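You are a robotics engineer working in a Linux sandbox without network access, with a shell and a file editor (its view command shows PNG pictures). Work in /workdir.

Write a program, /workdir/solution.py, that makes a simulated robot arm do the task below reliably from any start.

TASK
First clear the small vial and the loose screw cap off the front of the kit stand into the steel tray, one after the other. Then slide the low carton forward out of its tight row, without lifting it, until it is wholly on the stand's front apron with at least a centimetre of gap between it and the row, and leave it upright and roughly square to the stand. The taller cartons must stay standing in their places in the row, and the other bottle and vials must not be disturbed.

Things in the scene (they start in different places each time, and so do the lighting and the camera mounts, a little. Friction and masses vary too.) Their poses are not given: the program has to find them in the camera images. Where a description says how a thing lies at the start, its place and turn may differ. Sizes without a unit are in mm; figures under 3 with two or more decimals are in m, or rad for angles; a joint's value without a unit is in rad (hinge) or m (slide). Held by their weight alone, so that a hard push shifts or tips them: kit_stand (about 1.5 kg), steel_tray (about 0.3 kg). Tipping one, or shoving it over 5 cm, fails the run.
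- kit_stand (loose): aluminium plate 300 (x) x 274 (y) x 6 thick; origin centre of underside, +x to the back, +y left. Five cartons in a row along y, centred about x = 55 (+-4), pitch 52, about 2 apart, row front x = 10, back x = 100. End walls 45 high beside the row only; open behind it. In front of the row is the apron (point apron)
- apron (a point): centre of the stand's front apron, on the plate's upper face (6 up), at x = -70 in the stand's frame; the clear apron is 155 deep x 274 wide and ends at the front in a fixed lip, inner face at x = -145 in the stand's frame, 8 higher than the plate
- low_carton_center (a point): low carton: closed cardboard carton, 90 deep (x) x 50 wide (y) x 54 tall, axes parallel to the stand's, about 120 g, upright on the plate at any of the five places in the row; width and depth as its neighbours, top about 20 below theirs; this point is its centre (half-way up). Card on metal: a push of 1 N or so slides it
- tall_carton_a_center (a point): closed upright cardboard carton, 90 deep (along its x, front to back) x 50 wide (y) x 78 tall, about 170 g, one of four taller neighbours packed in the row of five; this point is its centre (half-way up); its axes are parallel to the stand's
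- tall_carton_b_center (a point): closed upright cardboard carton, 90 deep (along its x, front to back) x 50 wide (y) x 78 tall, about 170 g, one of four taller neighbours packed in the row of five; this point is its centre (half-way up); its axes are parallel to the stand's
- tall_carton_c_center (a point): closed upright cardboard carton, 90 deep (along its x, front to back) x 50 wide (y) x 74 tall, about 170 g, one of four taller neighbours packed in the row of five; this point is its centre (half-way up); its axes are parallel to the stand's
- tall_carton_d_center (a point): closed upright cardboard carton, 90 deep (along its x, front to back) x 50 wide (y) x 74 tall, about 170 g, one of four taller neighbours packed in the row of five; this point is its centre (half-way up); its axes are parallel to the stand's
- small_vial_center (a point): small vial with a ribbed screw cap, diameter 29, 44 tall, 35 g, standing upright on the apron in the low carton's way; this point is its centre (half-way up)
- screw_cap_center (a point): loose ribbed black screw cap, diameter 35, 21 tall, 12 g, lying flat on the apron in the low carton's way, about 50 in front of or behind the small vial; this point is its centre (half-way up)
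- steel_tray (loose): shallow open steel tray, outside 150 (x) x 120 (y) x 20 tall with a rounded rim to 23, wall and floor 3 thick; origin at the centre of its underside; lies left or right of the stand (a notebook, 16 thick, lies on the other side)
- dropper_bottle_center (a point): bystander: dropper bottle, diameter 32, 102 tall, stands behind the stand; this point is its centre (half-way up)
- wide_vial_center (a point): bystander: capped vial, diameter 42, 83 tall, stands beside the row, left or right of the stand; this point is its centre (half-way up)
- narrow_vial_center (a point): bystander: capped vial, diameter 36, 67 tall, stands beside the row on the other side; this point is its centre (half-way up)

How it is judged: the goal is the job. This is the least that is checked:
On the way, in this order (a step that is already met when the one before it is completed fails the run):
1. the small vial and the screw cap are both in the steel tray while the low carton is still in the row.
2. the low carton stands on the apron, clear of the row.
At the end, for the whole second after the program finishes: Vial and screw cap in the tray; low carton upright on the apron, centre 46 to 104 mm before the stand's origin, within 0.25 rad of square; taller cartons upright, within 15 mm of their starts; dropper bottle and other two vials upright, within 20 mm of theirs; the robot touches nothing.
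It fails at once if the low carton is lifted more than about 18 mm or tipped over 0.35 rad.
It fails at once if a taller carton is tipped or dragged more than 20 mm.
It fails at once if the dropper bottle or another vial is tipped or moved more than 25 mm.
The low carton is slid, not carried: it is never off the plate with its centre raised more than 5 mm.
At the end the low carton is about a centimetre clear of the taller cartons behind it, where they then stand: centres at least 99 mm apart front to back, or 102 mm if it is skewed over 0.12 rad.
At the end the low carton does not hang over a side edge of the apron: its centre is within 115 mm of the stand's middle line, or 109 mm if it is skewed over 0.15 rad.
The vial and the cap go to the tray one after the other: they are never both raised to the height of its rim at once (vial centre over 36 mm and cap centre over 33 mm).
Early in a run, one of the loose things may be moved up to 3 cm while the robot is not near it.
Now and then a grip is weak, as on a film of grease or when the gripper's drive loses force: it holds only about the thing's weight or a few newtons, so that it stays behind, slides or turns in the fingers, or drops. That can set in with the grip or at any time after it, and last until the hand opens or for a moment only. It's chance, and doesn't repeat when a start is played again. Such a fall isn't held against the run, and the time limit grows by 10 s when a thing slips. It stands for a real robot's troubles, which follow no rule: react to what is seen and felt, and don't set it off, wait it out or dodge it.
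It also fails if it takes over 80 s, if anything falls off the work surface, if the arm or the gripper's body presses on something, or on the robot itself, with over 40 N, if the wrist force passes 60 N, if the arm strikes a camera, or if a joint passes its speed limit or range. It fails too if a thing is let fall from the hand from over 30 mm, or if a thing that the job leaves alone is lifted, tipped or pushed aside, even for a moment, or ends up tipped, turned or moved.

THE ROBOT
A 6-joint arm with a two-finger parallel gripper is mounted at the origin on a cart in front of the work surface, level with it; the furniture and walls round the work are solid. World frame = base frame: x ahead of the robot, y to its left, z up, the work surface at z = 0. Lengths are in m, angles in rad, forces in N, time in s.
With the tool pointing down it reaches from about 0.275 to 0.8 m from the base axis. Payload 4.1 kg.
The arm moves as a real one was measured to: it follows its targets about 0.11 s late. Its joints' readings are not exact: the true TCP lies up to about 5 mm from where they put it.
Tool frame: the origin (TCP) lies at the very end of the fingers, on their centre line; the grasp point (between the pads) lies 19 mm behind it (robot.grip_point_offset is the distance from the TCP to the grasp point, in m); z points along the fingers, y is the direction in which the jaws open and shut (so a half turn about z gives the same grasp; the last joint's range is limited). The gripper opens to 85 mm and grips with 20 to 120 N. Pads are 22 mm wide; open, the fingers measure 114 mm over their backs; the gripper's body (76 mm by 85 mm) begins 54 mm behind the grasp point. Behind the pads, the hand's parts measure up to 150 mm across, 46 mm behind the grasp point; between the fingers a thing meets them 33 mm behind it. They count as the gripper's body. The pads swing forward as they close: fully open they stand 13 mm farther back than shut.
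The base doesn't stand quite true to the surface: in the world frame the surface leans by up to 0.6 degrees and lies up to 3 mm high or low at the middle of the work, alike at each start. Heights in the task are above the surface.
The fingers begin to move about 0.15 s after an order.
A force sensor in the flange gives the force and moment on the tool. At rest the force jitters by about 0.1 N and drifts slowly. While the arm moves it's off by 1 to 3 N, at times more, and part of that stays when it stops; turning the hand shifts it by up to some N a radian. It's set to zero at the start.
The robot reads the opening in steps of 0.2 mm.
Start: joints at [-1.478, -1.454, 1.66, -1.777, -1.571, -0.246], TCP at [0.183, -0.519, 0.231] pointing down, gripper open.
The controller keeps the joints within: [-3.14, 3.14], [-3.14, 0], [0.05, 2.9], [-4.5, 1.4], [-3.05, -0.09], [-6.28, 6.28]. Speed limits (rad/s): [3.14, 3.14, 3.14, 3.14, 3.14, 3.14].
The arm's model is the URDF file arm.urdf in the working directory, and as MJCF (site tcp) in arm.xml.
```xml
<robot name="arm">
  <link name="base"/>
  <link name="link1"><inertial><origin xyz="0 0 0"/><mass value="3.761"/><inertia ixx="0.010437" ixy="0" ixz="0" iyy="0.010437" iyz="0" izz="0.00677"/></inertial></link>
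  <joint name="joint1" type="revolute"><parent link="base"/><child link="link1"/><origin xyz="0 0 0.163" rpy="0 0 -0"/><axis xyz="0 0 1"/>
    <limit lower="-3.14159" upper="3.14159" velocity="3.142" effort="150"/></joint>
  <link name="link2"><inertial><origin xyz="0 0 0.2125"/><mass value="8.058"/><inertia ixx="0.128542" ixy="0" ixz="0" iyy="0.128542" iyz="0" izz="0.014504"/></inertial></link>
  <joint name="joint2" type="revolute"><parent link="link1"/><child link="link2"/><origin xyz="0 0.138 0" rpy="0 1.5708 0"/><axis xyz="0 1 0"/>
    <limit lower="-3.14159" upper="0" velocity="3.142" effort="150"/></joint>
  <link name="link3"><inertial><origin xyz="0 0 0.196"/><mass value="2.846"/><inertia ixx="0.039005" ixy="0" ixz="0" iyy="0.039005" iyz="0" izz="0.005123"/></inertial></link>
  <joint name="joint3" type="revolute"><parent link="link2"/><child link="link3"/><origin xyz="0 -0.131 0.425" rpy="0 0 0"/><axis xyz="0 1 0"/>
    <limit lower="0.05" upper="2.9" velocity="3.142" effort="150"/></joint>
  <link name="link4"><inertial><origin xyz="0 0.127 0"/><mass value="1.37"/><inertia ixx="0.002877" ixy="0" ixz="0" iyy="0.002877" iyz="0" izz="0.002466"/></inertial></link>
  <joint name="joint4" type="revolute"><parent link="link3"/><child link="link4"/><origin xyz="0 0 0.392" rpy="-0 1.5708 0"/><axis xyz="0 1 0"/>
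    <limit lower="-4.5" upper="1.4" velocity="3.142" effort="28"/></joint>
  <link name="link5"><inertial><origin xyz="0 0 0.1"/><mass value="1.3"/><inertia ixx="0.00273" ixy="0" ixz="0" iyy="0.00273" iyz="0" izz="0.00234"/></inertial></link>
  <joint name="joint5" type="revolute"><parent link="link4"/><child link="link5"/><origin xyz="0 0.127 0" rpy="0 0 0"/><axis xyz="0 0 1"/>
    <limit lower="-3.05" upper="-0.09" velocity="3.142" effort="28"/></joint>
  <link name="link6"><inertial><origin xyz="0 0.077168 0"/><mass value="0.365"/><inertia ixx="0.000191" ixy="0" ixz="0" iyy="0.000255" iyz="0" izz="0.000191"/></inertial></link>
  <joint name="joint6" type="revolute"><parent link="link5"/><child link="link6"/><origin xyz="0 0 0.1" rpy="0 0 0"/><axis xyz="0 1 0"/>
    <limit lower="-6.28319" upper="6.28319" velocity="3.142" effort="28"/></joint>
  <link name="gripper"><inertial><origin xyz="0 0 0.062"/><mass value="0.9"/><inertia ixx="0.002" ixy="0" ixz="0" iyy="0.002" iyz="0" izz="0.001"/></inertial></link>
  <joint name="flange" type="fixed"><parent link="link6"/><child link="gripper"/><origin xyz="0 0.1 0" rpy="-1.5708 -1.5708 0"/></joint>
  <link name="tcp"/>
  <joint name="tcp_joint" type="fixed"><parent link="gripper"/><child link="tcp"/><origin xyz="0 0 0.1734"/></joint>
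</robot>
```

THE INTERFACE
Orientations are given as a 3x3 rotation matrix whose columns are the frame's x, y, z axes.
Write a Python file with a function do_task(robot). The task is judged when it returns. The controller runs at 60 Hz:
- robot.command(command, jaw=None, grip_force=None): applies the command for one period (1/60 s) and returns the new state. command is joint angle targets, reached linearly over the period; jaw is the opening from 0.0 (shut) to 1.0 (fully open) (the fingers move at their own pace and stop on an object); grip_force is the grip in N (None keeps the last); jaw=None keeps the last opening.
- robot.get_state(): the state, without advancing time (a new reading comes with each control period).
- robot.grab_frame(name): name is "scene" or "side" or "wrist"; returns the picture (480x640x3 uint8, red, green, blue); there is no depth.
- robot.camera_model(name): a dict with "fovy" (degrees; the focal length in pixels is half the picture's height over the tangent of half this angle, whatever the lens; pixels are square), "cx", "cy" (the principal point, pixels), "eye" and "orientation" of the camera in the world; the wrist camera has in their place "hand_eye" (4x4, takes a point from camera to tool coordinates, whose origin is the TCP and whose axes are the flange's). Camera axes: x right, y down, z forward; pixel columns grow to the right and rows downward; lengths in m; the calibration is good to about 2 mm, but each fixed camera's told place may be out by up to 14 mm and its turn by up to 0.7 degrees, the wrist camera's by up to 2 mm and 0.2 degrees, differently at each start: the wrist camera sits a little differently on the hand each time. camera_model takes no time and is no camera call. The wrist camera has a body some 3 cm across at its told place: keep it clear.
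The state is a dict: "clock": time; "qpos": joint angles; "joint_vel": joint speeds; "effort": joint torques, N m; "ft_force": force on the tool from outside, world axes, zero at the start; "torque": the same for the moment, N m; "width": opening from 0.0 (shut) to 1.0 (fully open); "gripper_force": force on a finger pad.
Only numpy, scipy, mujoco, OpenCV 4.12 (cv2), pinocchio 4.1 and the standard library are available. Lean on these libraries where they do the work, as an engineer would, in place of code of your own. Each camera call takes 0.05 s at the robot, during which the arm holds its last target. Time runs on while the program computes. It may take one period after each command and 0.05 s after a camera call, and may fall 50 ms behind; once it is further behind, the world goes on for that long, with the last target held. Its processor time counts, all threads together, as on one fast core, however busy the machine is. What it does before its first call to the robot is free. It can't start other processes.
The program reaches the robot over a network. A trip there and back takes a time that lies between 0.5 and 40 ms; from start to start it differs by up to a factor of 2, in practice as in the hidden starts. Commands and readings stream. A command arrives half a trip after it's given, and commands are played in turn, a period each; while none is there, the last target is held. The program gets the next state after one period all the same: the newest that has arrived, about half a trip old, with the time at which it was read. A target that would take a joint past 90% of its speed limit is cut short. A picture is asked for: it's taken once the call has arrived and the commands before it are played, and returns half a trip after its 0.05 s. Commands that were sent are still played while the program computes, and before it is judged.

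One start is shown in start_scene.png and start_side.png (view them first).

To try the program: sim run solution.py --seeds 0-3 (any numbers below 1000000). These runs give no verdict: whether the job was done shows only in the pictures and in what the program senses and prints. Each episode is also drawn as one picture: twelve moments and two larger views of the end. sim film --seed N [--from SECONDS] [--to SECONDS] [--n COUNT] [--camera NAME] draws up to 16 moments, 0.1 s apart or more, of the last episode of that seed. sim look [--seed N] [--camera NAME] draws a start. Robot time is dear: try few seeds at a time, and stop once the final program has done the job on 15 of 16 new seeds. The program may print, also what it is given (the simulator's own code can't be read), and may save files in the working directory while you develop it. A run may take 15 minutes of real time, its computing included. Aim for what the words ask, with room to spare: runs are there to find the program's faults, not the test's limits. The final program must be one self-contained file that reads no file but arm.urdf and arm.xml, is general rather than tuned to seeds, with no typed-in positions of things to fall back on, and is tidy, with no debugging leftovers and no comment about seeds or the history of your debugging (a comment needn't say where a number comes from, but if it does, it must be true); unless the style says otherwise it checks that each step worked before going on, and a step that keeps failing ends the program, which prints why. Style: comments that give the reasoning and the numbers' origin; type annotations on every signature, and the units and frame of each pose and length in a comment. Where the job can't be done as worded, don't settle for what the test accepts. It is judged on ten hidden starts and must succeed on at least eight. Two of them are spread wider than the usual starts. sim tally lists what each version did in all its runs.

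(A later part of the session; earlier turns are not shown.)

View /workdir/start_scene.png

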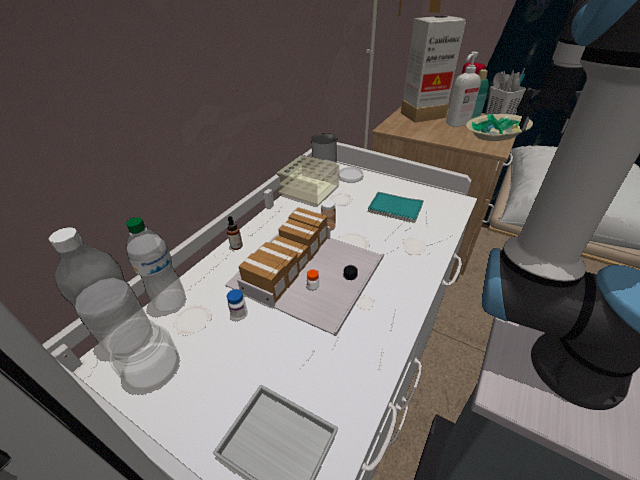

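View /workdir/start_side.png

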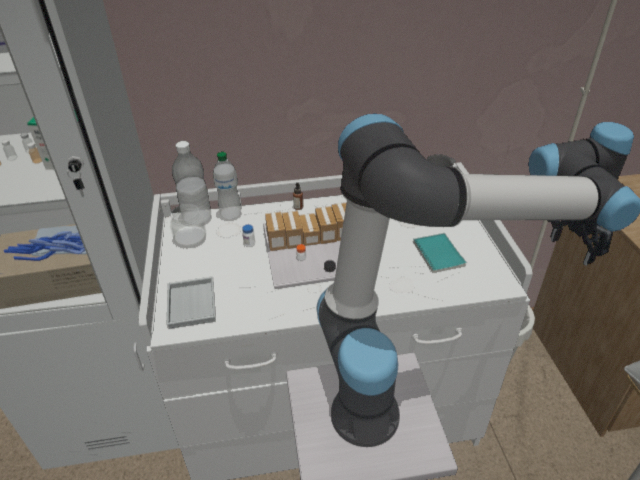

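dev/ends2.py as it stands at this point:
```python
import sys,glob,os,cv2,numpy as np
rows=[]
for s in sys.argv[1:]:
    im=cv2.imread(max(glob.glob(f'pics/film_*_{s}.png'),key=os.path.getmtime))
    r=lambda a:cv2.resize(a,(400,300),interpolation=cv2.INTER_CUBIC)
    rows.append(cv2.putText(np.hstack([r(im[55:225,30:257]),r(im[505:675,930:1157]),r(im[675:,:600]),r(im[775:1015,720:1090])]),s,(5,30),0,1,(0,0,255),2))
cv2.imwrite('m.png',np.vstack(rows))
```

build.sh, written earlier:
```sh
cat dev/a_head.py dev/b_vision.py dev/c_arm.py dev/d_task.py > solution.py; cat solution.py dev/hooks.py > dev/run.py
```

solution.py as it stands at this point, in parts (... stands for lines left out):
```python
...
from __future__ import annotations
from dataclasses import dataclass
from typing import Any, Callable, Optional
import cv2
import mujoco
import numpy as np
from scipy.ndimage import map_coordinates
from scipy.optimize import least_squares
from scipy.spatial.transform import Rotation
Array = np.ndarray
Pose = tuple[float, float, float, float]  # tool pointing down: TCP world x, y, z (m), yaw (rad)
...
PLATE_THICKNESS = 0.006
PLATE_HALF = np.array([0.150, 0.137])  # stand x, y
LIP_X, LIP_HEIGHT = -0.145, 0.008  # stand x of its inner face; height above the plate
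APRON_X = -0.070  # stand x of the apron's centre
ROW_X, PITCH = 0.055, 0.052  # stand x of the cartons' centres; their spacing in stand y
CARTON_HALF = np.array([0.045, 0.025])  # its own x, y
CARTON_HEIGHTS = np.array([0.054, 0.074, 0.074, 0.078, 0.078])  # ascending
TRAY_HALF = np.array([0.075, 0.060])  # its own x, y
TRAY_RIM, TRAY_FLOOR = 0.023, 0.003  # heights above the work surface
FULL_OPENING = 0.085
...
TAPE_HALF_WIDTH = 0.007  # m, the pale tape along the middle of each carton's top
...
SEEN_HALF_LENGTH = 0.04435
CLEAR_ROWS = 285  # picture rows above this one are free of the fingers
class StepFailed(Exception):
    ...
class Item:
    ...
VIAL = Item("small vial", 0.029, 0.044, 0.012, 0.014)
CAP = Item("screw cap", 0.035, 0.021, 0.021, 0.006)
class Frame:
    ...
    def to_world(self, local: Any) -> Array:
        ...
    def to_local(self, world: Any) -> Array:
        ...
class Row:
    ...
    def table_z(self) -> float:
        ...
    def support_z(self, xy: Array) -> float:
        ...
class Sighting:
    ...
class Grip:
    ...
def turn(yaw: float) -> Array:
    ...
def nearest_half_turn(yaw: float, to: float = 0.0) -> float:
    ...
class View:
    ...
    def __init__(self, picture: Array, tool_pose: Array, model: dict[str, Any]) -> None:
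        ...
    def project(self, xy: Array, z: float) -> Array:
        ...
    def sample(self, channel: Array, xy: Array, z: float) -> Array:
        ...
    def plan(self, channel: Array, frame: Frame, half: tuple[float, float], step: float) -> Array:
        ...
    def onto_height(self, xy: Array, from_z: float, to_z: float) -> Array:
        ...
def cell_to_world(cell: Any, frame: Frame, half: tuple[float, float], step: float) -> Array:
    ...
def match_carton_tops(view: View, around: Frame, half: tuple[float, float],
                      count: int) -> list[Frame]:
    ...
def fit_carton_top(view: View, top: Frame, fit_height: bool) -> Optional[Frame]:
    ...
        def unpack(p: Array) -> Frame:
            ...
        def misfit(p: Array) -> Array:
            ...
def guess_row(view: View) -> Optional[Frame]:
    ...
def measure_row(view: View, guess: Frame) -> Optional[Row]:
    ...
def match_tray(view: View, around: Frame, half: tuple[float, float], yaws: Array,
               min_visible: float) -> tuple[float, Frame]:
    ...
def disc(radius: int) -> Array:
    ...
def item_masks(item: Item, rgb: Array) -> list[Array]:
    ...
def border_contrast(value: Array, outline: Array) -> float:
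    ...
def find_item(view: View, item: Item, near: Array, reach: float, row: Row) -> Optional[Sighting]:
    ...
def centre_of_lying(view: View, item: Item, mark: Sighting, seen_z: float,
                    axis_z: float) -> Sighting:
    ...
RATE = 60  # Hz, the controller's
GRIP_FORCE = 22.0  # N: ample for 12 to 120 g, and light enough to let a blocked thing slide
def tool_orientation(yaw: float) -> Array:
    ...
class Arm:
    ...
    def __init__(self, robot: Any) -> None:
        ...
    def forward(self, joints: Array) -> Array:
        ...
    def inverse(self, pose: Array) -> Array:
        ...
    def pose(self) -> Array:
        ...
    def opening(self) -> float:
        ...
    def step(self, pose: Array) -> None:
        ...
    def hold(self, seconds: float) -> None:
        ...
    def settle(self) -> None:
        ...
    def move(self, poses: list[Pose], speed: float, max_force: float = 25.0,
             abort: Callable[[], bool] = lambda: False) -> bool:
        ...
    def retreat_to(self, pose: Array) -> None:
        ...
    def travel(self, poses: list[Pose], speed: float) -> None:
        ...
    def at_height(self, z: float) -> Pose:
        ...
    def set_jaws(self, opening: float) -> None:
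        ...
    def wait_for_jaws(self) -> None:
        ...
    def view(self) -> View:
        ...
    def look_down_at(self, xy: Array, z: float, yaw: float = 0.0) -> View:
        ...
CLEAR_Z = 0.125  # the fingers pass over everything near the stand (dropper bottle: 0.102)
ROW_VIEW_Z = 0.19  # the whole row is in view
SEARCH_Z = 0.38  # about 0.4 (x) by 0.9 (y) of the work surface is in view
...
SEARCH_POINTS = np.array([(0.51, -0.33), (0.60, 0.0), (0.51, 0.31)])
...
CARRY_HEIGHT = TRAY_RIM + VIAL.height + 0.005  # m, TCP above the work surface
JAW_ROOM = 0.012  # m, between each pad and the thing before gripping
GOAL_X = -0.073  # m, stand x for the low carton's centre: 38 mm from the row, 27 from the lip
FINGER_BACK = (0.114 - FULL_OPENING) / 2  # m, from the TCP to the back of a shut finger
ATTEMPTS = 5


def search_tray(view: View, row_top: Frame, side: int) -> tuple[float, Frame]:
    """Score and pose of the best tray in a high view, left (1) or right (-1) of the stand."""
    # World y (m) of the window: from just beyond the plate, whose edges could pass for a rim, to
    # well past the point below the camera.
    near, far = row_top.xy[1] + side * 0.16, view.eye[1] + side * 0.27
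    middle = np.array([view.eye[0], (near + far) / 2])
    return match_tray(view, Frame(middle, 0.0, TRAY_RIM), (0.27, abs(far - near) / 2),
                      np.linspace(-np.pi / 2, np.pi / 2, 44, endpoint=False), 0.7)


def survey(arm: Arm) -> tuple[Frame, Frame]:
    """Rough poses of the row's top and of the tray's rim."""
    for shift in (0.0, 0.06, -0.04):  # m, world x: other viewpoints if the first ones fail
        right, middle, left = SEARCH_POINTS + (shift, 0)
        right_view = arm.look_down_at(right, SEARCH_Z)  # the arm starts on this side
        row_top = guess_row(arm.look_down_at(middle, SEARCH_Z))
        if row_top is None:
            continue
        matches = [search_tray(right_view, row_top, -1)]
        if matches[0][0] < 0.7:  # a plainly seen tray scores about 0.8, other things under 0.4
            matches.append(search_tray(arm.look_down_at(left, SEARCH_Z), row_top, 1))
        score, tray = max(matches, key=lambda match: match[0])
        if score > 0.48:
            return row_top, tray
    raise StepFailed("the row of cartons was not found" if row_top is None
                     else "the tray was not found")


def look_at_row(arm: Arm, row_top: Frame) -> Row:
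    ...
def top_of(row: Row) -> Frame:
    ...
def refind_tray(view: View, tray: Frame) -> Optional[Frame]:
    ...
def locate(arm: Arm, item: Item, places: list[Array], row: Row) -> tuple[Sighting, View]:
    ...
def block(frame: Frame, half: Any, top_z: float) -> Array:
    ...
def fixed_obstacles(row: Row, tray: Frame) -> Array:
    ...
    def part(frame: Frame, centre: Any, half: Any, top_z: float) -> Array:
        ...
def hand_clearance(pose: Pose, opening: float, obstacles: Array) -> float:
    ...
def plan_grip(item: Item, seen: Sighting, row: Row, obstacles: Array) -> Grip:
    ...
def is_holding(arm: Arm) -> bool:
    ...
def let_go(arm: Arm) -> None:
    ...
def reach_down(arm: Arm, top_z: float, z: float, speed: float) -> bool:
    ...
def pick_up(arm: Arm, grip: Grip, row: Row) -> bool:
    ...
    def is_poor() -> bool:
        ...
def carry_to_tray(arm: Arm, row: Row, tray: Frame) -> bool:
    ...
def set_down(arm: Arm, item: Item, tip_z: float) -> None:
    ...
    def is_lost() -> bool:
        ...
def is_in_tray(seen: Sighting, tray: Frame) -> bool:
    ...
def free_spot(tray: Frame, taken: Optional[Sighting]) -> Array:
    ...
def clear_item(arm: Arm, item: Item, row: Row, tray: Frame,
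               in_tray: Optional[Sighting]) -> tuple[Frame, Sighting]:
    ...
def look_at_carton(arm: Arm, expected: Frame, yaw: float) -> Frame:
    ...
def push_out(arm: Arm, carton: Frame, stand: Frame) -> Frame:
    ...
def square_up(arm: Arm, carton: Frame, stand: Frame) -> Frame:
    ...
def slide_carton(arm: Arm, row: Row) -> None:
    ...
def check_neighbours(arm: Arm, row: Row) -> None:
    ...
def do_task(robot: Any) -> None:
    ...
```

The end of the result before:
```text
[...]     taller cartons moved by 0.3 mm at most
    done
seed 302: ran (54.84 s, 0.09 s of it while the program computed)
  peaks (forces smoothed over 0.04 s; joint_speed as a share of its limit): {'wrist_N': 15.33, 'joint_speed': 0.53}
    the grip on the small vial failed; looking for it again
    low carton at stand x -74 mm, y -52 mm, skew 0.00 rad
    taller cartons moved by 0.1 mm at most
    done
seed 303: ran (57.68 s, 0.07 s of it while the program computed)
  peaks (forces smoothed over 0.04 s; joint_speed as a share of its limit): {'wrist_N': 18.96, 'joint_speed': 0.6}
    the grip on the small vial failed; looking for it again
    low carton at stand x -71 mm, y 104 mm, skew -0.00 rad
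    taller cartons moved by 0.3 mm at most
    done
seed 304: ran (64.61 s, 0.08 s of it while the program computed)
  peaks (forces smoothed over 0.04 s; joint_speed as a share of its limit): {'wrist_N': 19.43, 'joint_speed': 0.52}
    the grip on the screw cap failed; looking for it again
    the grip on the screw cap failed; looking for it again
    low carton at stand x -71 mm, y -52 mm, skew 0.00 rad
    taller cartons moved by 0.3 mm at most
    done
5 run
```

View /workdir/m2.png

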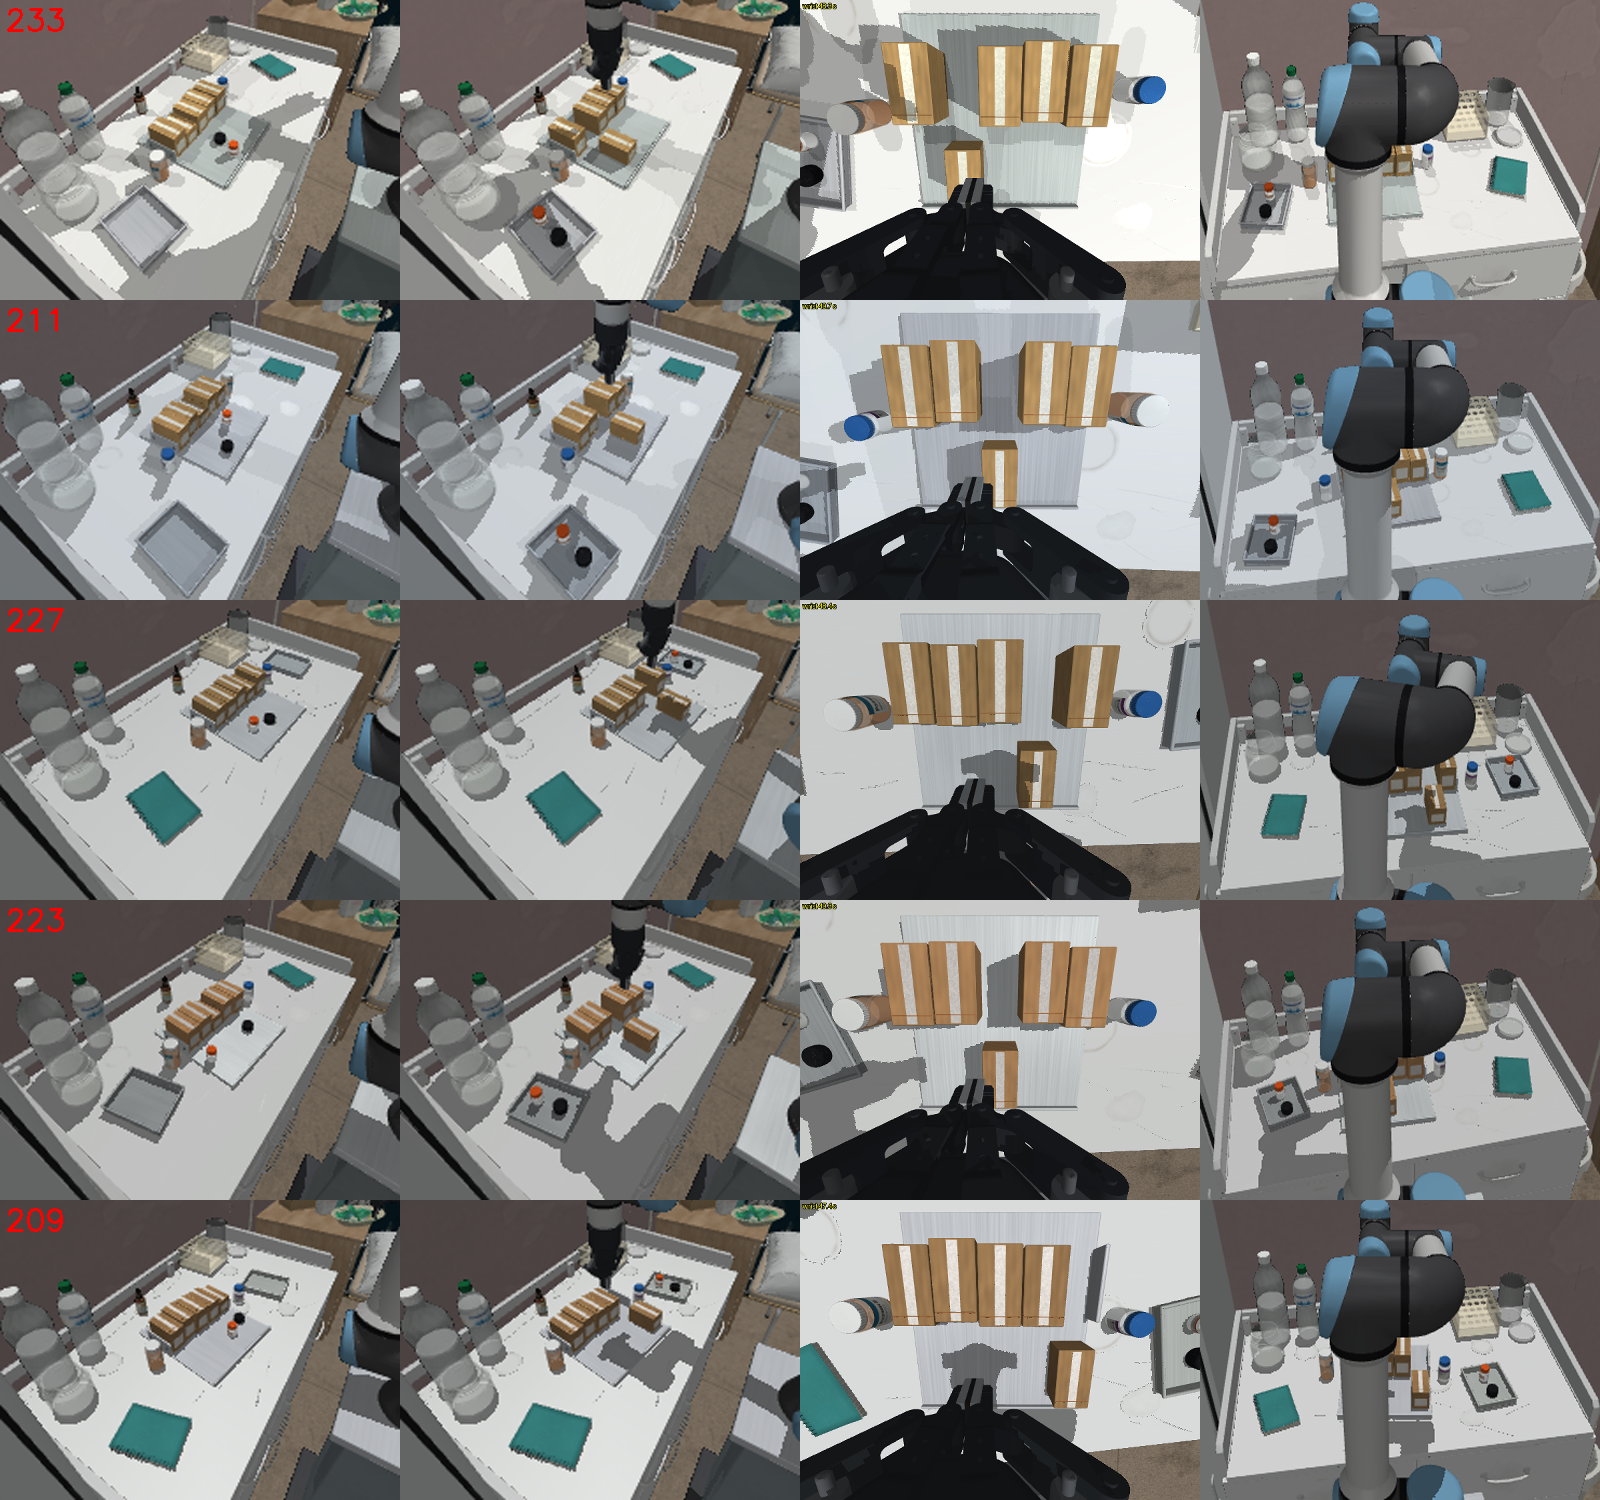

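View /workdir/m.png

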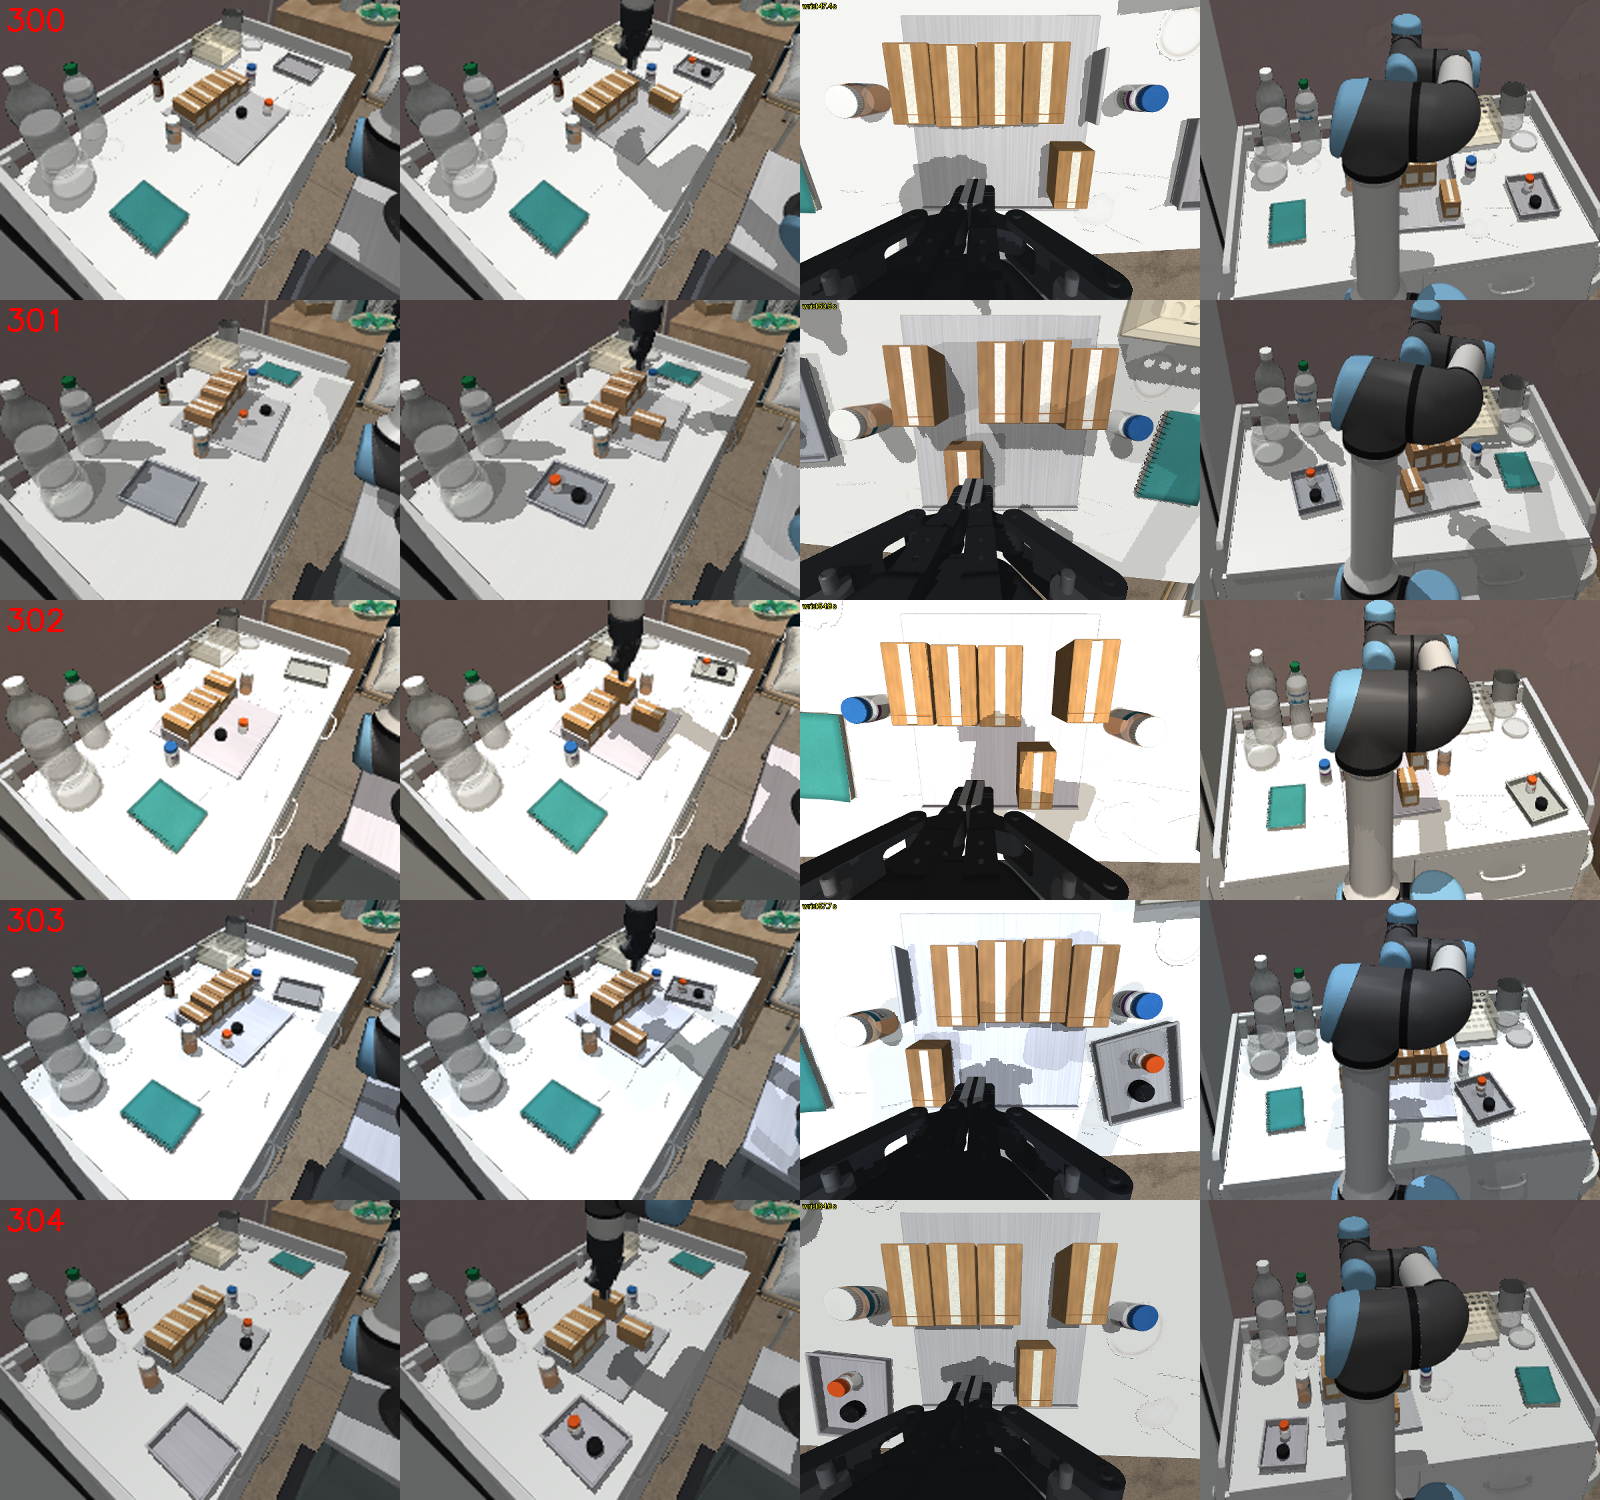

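```bash
cd /workdir; cat > dev/t2.py <<'E'
import pickle,glob
src=open('solution.py').read();exec(src)
ns={'__name__':'__main__'};exec(src.replace("side * 0.16","side * 0.10"),ns)
for f in sorted(glob.glob('data/r*.pk')):
    D=pickle.load(open(f,'rb'));V=[View(im,T,D['cam']) for T,im,t in D['v'][:3] if T[2,3]>.3]
    mid=[v for v in V if abs(v.eye[1])<.1][0];g=guess_row(mid);o=[]
    for v in V:
        if v is mid: continue
        sd=int(np.sign(v.eye[1]));s,t=search_tray(v,g,sd);s2,t2=ns['search_tray'](v,g,sd)
        o.append(f"side{sd} {s:.2f}/{s2:.2f}")
        if s>.55:
            o.append('near:'+' '.join(f"{d}:{search_tray(v,Frame(np.array([g.xy[0],t.xy[1]-sd*d/1e3]),0,0),sd)[0]:.2f}" for d in (230,215,205,190)))
    print(f[6:14],*o)
E
python3 dev/t2.py; sim film --seed 304 --from 23 --to 44 --n 16 --camera wrist; sim film --seed 205 --from 10 --to 16 --n 8 --camera wrist
```

```text
0.210216 side-1 0.80/0.80 near:230:0.80 215:0.80 205:0.59 190:0.36
0.212307 side-1 0.24/0.24 side1 0.76/0.81 near:230:0.81 215:0.79 205:0.63 190:0.37
0.213053 side-1 0.21/0.23 side1 0.61/0.62 near:230:0.58 215:0.53 205:0.47 190:0.37
0.216193 side-1 0.28/0.28 side1 0.78/0.76 near:230:0.76 215:0.43 205:0.33 190:0.26
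0.217967 side-1 0.24/0.35 side1 0.73/0.74 near:230:0.71 215:0.51 205:0.39 190:0.38
0.219125 side-1 0.86/0.84 near:230:0.84 215:0.82 205:0.74 190:0.39
0.231318 side-1 0.25/0.25 side1 0.78/0.79 near:230:0.77 215:0.54 205:0.42 190:0.30
0.237053 side-1 0.84/0.84 near:230:0.83 215:0.83 205:0.61 190:0.35
0.237091 side-1 0.58/0.58 near:230:0.58 215:0.55 205:0.51 190:0.41 side1 0.29/0.29
0.241230 side-1 0.78/0.79 near:230:0.79 215:0.78 205:0.80 190:0.63
0.246142 side-1 0.23/0.28 side1 0.79/0.82 near:230:0.81 215:0.80 205:0.82 190:0.60
picture: /workdir/pics/part_0_304.png
picture: /workdir/pics/part_1_205.png
```

View /workdir/pics/part_0_304.png

View /workdir/pics/part_1_205.png

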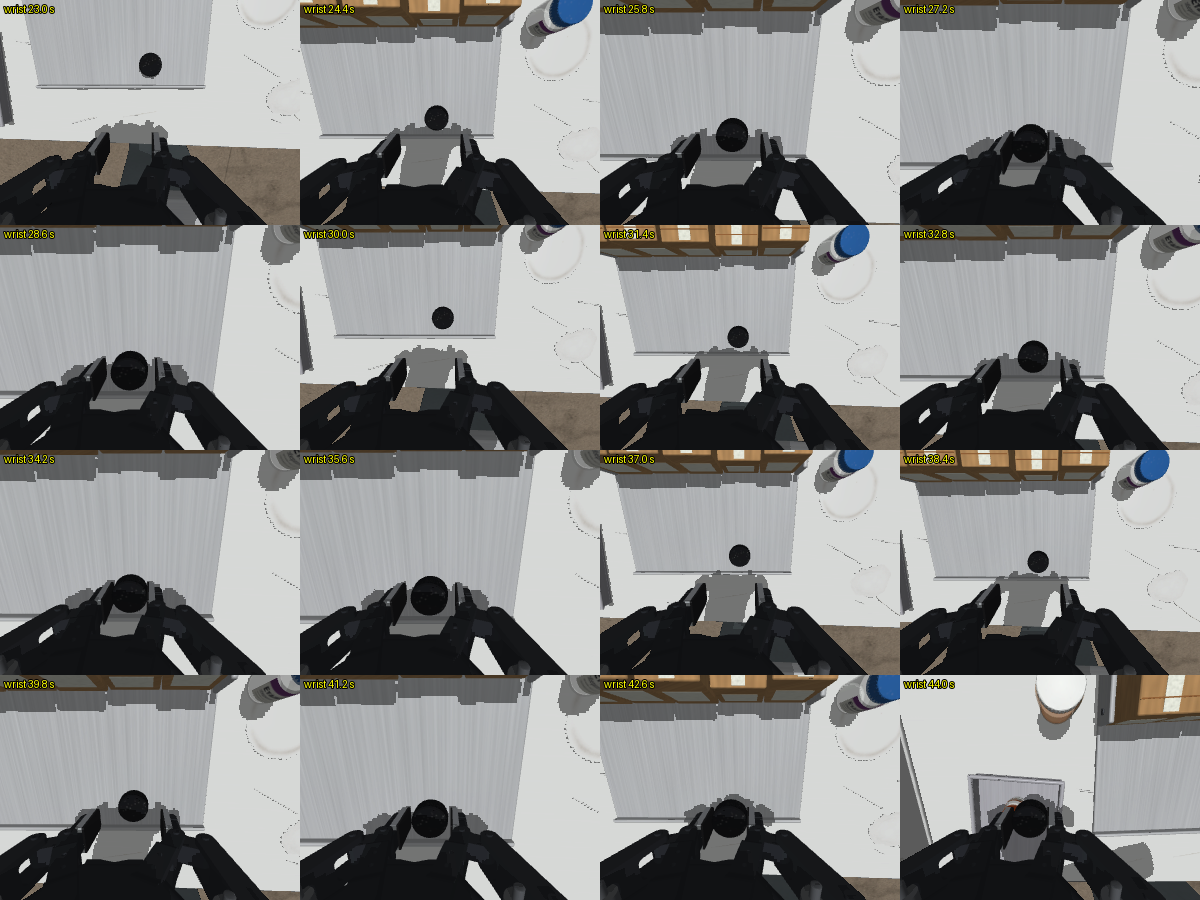

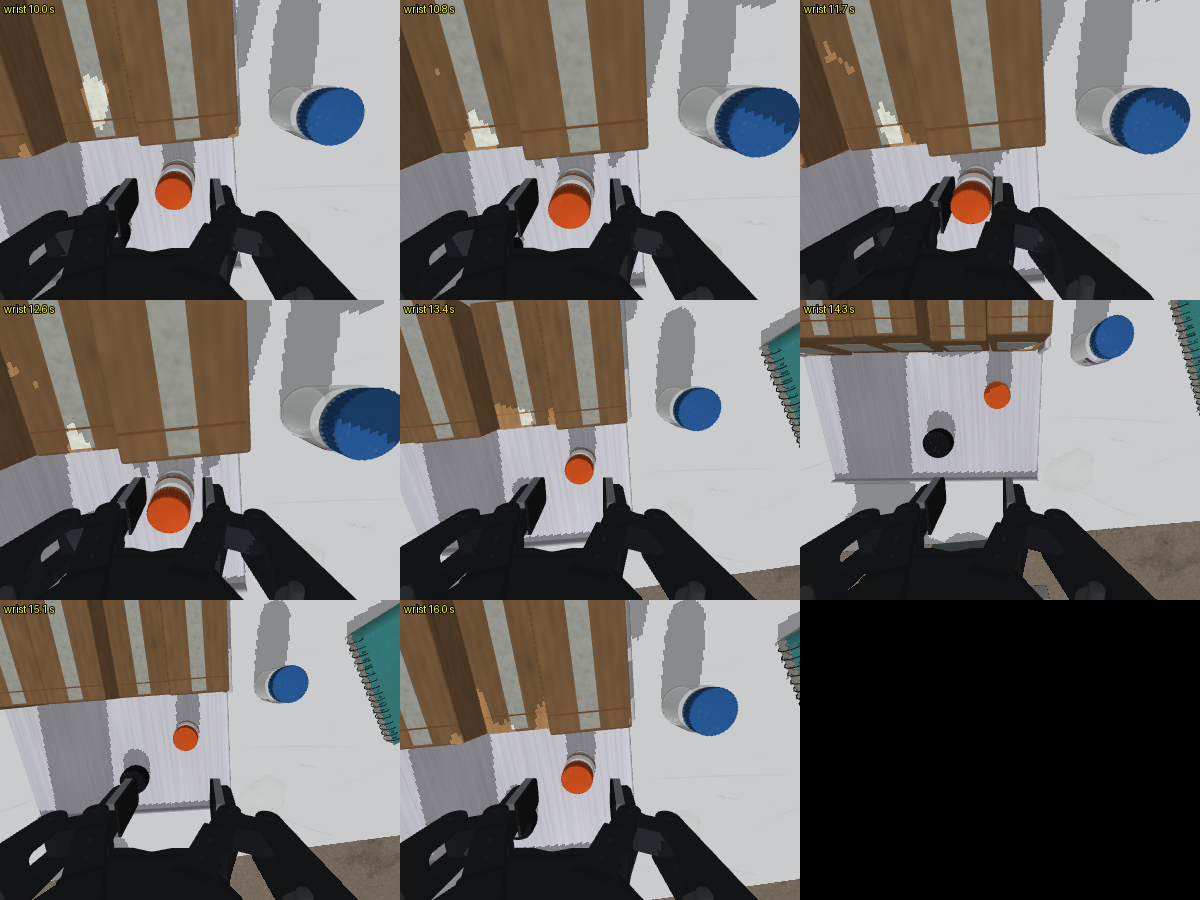

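```bash
cd /workdir; python3 - <<'E'
s=open('dev/d_task.py').read()
i=s.index("    # World y (m) of the window"); j=s.index("    middle = np.array([view.eye[0], (near")
s=s[:i]+'''    # World y (m) of the window: from just inside the plate's edge, so that a tray against a turned
    # stand fits in but the apron's outline does not, to well past the point below the camera.
    near, far = row_top.xy[1] + side * 0.10, view.eye[1] + side * 0.27
'''+s[j:]
open('dev/d_task.py','w').write(s)
E
sh dev/build.sh; awk 'length>100' solution.py; sim run solution.py --seeds 400-405 | grep -v -e drawn -e printed; python3 dev/ends2.py 400 401 402 403 404 405
```

View /workdir/m.png

```text
seed 400: ran (49.53 s, 0.18 s of it while the program computed)
  peaks (forces smoothed over 0.04 s; joint_speed as a share of its limit): {'wrist_N': 13.21, 'joint_speed': 0.6}
    low carton at stand x -73 mm, y 104 mm, skew 0.00 rad
    taller cartons moved by 0.2 mm at most
    done
seed 401: ran (48.53 s, 0.15 s of it while the program computed)
  peaks (forces smoothed over 0.04 s; joint_speed as a share of its limit): {'wrist_N': 18.24, 'joint_speed': 0.57}
    low carton at stand x -71 mm, y 52 mm, skew 0.01 rad
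    taller cartons moved by 0.2 mm at most
    done
seed 402: ran (48.68 s, 0.15 s of it while the program computed)
  peaks (forces smoothed over 0.04 s; joint_speed as a share of its limit): {'wrist_N': 19.29, 'joint_speed': 0.53}
    low carton at stand x -73 mm, y -104 mm, skew 0.00 rad
    taller cartons moved by 0.3 mm at most
    done
seed 403: ran (49.55 s, 0.16 s of it while the program computed)
  peaks (forces smoothed over 0.04 s; joint_speed as a share of its limit): {'wrist_N': 14.99, 'joint_speed': 0.61}
    low carton at stand x -71 mm, y 104 mm, skew 0.00 rad
    taller cartons moved by 0.2 mm at most
    done
seed 404: ran (48.48 s, 0.12 s of it while the program computed)
  peaks (forces smoothed over 0.04 s; joint_speed as a share of its limit): {'wrist_N': 13.92, 'joint_speed': 0.52}
    low carton at stand x -71 mm, y -52 mm, skew 0.00 rad
    taller cartons moved by 0.2 mm at most
    done
seed 405: ran (46.8 s, 0.09 s of it while the program computed)
  peaks (forces smoothed over 0.04 s; joint_speed as a share of its limit): {'wrist_N': 14.68, 'joint_speed': 0.61}
    low carton at stand x -72 mm, y 103 mm, skew 0.00 rad
    taller cartons moved by 0.5 mm at most
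    done
6 run
```

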